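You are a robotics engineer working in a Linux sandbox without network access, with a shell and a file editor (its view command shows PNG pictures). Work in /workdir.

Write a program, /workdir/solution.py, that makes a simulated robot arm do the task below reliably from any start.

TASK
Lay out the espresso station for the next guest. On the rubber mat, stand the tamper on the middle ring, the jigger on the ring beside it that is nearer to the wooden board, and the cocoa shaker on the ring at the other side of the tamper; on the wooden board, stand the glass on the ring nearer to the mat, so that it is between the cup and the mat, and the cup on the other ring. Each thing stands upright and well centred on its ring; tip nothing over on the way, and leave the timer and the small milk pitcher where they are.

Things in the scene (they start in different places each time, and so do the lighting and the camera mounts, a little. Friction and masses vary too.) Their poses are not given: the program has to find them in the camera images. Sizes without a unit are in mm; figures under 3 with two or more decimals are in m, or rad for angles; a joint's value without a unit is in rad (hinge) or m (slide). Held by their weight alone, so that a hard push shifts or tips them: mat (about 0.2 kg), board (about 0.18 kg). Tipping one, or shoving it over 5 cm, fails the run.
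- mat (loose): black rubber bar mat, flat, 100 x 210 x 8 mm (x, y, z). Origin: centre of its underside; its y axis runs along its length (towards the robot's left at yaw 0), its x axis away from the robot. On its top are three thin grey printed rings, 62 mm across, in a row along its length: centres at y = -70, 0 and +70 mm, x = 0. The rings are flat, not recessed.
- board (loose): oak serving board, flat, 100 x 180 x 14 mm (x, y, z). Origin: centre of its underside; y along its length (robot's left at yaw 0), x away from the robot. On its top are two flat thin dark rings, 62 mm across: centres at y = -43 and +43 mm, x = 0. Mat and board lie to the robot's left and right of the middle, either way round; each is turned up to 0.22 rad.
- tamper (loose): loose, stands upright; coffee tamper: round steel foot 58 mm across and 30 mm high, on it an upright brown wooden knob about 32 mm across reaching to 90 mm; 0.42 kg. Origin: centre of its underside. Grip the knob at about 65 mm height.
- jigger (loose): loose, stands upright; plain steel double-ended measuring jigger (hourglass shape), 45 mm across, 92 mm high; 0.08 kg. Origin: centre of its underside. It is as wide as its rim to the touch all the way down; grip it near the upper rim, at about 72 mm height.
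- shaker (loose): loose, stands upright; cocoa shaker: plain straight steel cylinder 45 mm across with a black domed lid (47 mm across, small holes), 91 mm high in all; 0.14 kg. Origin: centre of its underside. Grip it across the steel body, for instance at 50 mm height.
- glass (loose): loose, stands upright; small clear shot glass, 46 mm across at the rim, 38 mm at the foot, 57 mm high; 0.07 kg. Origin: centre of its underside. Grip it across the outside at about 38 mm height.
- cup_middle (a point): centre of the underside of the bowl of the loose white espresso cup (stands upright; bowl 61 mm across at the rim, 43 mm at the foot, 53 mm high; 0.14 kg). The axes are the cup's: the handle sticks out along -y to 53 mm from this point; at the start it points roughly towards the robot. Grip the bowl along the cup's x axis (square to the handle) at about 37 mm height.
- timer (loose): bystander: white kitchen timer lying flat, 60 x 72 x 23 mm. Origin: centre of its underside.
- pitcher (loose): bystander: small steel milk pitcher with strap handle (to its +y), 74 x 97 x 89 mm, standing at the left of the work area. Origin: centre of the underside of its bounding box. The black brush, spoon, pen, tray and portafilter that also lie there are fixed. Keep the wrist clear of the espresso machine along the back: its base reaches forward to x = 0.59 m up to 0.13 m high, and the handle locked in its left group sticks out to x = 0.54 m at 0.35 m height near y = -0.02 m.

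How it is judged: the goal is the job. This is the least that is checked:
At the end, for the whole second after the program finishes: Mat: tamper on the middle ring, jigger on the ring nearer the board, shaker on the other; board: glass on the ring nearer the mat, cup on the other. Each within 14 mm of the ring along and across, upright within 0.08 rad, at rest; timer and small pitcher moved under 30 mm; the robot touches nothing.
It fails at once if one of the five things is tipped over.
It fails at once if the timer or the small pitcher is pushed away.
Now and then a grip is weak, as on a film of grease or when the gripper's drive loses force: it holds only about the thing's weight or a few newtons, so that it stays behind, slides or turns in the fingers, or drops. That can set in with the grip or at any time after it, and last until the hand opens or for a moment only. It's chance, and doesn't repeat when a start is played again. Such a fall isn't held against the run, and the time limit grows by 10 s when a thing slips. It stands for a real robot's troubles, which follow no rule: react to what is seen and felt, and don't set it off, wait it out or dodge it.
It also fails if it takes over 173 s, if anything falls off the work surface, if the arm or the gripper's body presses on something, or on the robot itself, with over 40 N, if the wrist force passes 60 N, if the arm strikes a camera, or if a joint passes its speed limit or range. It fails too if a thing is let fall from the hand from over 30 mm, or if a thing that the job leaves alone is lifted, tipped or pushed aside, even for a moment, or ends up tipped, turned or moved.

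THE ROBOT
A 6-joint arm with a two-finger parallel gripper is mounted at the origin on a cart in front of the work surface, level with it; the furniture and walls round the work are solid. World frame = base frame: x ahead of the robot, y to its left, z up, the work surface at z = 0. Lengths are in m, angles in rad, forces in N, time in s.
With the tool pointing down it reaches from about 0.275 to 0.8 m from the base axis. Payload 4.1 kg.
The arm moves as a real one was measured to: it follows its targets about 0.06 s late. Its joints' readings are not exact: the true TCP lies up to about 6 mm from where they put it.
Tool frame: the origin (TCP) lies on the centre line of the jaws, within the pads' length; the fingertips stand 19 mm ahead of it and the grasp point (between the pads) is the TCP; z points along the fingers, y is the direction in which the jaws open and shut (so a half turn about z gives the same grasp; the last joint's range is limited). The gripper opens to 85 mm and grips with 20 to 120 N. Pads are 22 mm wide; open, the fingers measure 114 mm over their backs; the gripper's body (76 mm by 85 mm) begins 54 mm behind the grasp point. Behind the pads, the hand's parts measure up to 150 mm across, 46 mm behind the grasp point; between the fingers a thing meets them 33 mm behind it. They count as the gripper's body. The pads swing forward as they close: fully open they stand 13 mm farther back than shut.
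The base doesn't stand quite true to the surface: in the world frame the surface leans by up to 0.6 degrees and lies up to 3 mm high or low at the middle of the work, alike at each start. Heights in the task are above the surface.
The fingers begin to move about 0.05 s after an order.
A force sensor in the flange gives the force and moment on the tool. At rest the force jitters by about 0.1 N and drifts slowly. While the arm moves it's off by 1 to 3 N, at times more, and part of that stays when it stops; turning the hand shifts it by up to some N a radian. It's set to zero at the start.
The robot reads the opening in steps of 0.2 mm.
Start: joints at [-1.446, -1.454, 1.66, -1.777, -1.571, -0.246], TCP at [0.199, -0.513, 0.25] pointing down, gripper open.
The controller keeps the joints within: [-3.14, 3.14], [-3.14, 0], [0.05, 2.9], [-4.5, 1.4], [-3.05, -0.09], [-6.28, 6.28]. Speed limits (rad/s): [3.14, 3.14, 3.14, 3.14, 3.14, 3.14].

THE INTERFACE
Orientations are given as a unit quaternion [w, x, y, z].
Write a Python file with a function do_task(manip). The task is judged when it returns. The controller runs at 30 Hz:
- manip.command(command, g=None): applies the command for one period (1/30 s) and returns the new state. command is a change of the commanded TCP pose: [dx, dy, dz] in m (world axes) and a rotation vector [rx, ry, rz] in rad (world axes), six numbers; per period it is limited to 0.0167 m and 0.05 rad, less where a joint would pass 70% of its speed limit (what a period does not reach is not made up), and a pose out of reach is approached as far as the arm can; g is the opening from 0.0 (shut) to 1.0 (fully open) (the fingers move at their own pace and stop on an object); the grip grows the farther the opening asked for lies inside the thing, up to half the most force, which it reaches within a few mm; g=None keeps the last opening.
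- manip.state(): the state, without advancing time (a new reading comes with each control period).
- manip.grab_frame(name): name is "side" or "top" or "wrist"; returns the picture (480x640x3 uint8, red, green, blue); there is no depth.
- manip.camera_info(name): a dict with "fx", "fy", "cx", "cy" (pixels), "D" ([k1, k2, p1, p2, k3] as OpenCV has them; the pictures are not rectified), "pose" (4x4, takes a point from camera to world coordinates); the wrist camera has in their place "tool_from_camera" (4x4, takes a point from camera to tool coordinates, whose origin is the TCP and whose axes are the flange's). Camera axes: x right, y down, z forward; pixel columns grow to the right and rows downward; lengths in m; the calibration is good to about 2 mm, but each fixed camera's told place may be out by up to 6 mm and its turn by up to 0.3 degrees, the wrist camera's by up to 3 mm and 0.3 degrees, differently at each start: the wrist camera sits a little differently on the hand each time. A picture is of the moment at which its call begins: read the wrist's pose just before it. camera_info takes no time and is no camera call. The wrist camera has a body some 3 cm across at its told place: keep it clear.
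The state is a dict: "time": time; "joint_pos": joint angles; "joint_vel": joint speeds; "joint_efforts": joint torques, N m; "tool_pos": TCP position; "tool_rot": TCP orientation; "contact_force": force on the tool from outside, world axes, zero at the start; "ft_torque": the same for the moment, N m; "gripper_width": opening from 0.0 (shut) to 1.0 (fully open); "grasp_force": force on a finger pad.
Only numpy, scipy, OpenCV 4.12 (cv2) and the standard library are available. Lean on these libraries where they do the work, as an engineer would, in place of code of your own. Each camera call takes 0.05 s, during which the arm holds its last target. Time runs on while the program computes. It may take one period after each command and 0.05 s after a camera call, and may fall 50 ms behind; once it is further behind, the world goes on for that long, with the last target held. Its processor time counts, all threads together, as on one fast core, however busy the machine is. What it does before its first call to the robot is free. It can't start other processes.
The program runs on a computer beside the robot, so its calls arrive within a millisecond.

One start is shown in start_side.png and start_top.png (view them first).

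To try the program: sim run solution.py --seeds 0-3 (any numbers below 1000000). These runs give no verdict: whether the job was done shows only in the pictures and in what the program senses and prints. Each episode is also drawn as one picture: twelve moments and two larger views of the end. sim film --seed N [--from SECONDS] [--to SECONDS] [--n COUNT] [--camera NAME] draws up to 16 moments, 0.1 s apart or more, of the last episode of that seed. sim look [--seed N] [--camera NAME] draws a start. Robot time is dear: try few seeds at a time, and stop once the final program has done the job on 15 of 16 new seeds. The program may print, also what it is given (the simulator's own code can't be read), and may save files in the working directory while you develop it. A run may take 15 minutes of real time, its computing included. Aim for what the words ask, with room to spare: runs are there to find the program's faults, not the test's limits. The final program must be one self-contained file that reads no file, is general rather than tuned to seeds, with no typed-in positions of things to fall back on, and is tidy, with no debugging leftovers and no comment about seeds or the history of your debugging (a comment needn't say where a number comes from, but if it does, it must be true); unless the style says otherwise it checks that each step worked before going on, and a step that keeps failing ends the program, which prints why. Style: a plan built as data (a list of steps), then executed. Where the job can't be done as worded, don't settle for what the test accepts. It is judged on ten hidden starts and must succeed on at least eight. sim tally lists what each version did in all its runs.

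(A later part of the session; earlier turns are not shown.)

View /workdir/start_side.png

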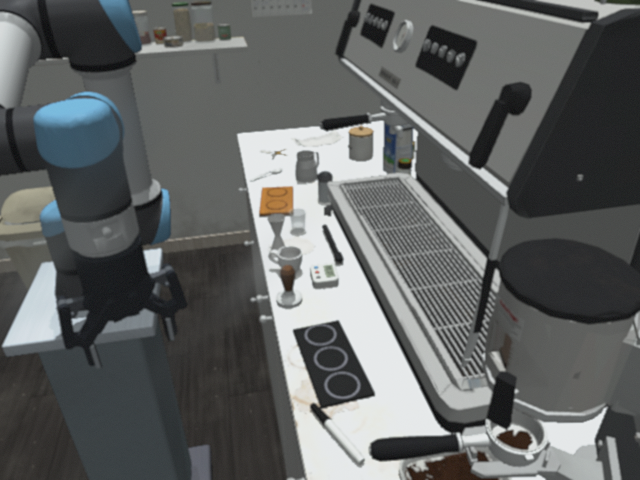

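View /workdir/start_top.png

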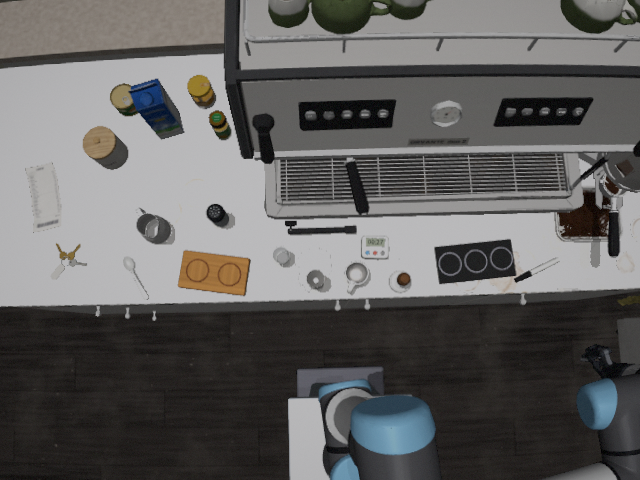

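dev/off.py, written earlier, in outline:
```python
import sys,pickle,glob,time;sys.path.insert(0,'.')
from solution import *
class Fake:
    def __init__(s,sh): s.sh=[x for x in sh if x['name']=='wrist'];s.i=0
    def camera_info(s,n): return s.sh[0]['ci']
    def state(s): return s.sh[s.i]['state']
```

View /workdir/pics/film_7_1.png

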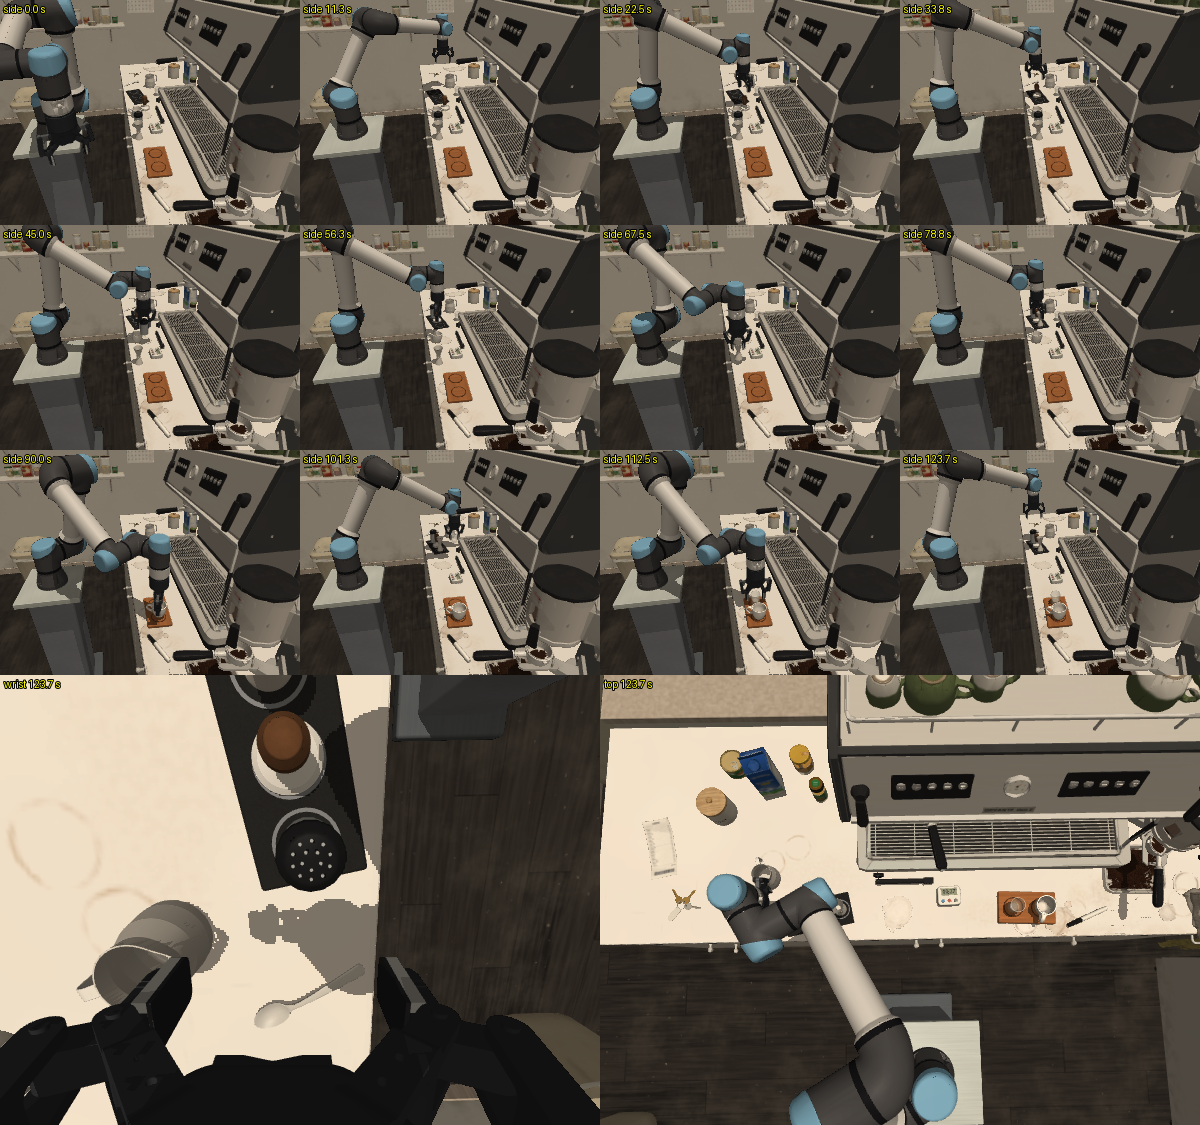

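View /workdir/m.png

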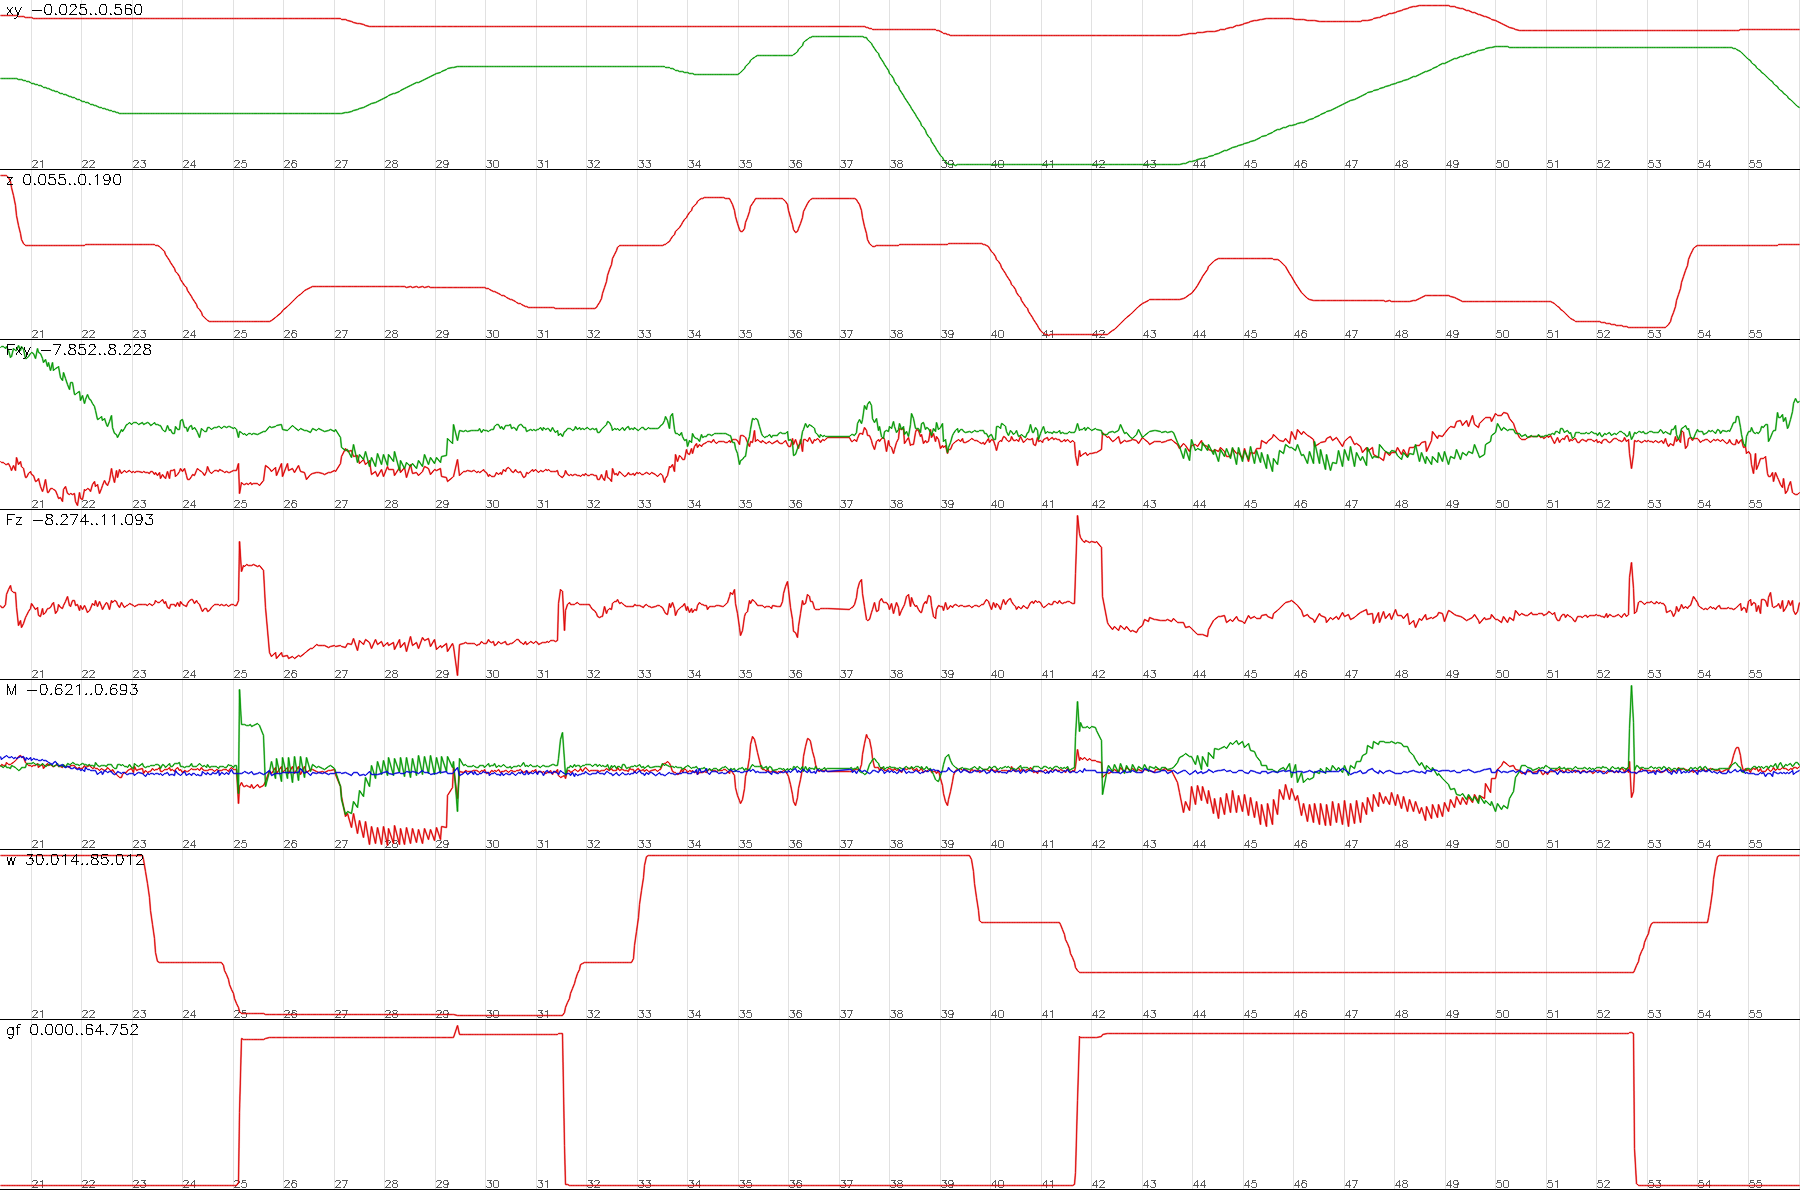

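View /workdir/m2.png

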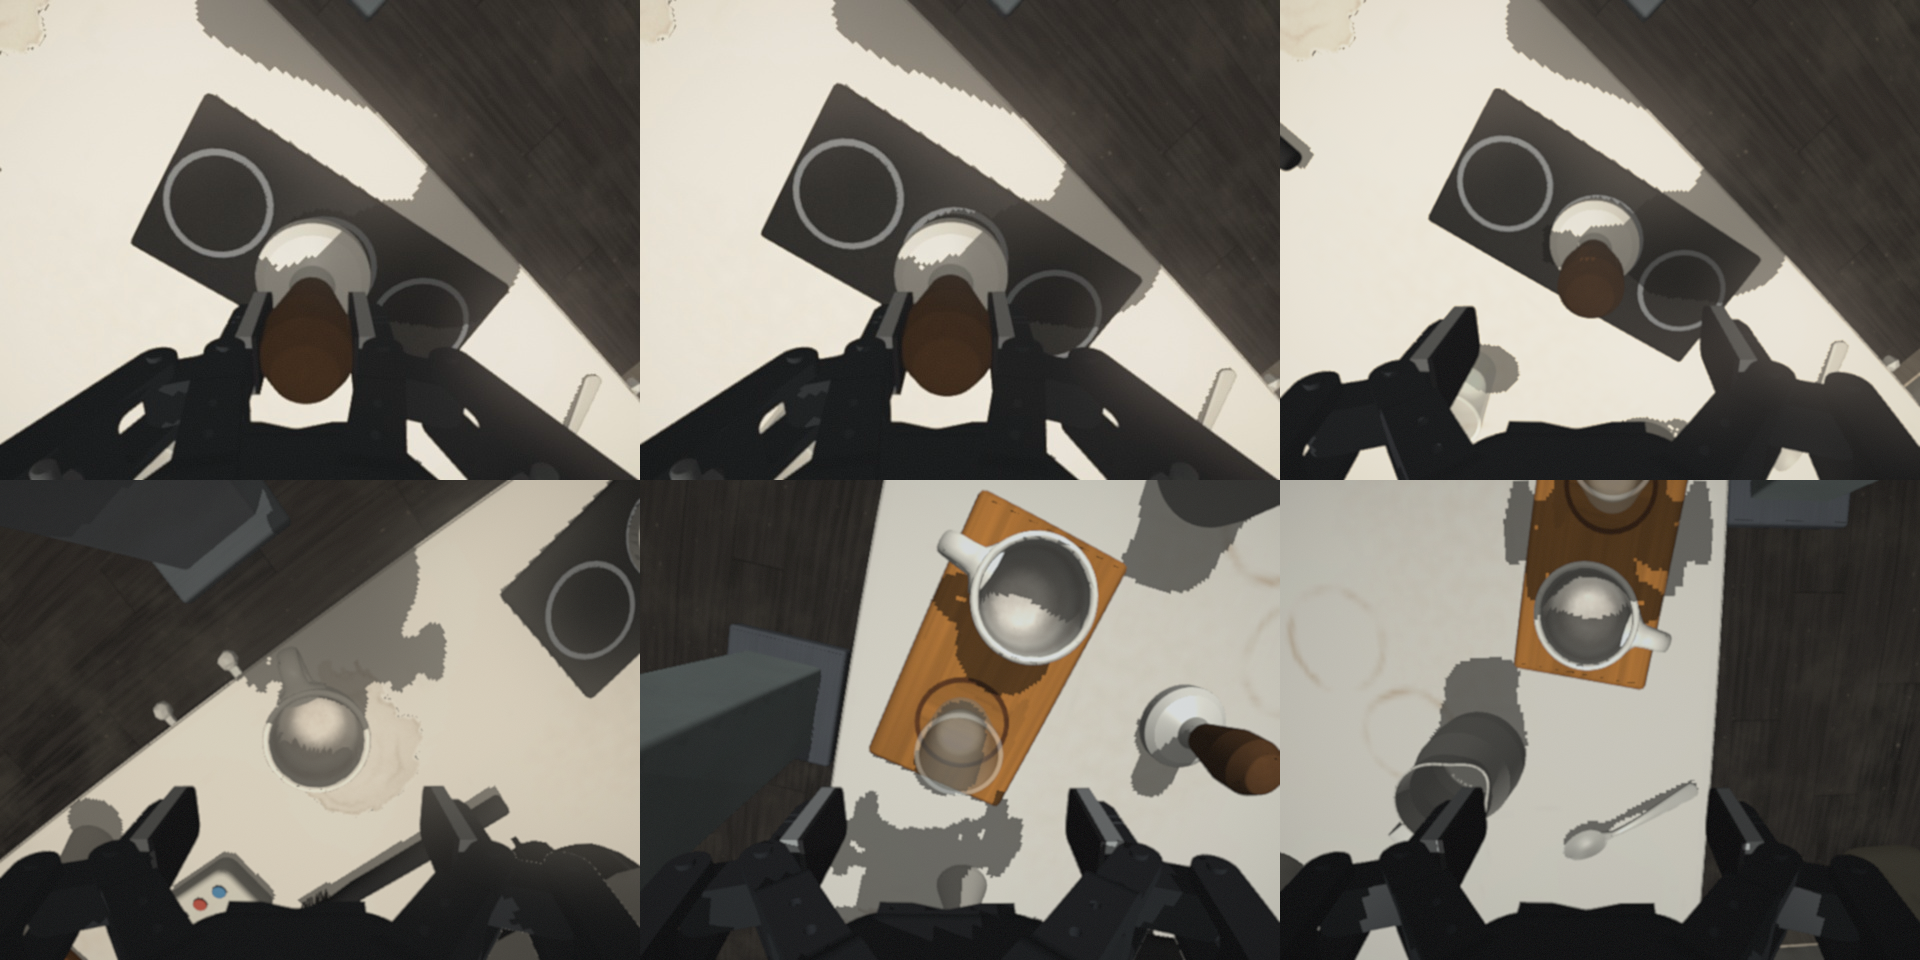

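```bash
cd /workdir; cat > dev/hand.py <<'E'
import sys;sys.path.insert(0,'dev')
from off import *
def views(f):
    sh=pickle.load(open(f,'rb'))[0]
    for s in sh[:14]:
        if s['im'].ndim<3: s['im']=cv2.imdecode(s['im'],1)
    m=Fake(sh[:14] if 'r_' in f else sh);e=Eye(m);return e,[e.snap() for _ in m.sh]
if __name__=='__main__':
  rows=[]
  for f,c in [('r_6487',(.453,.0801)),('r_7261',(.458,.0819)),('s_508849_3340',(.6308,.3477))]:
    e,V=views(f'data/{f}.pkl');c=np.array(c);c=e.find(V,CUP.rim,c,.01)[0];A=square(c,.06)
    W=sorted(V,key=lambda v:-e.plan_view(v,e.clear,A,.044).mean())[:4]
    rows.append(np.hstack([cv2.resize(e.plan_view(v,v.colour,A,.044),None,fx=3.5,fy=3.5,interpolation=cv2.INTER_CUBIC)[::-1,::-1,::-1] for v in W]))
    print(find_handle(e,V,c,0,np.pi))
  cv2.imwrite('m.png',np.vstack(rows))
E
python3 dev/hand.py
```

View /workdir/m.png

```text
2.5815926535897935
2.7415926535897936
3.301592653589794
```

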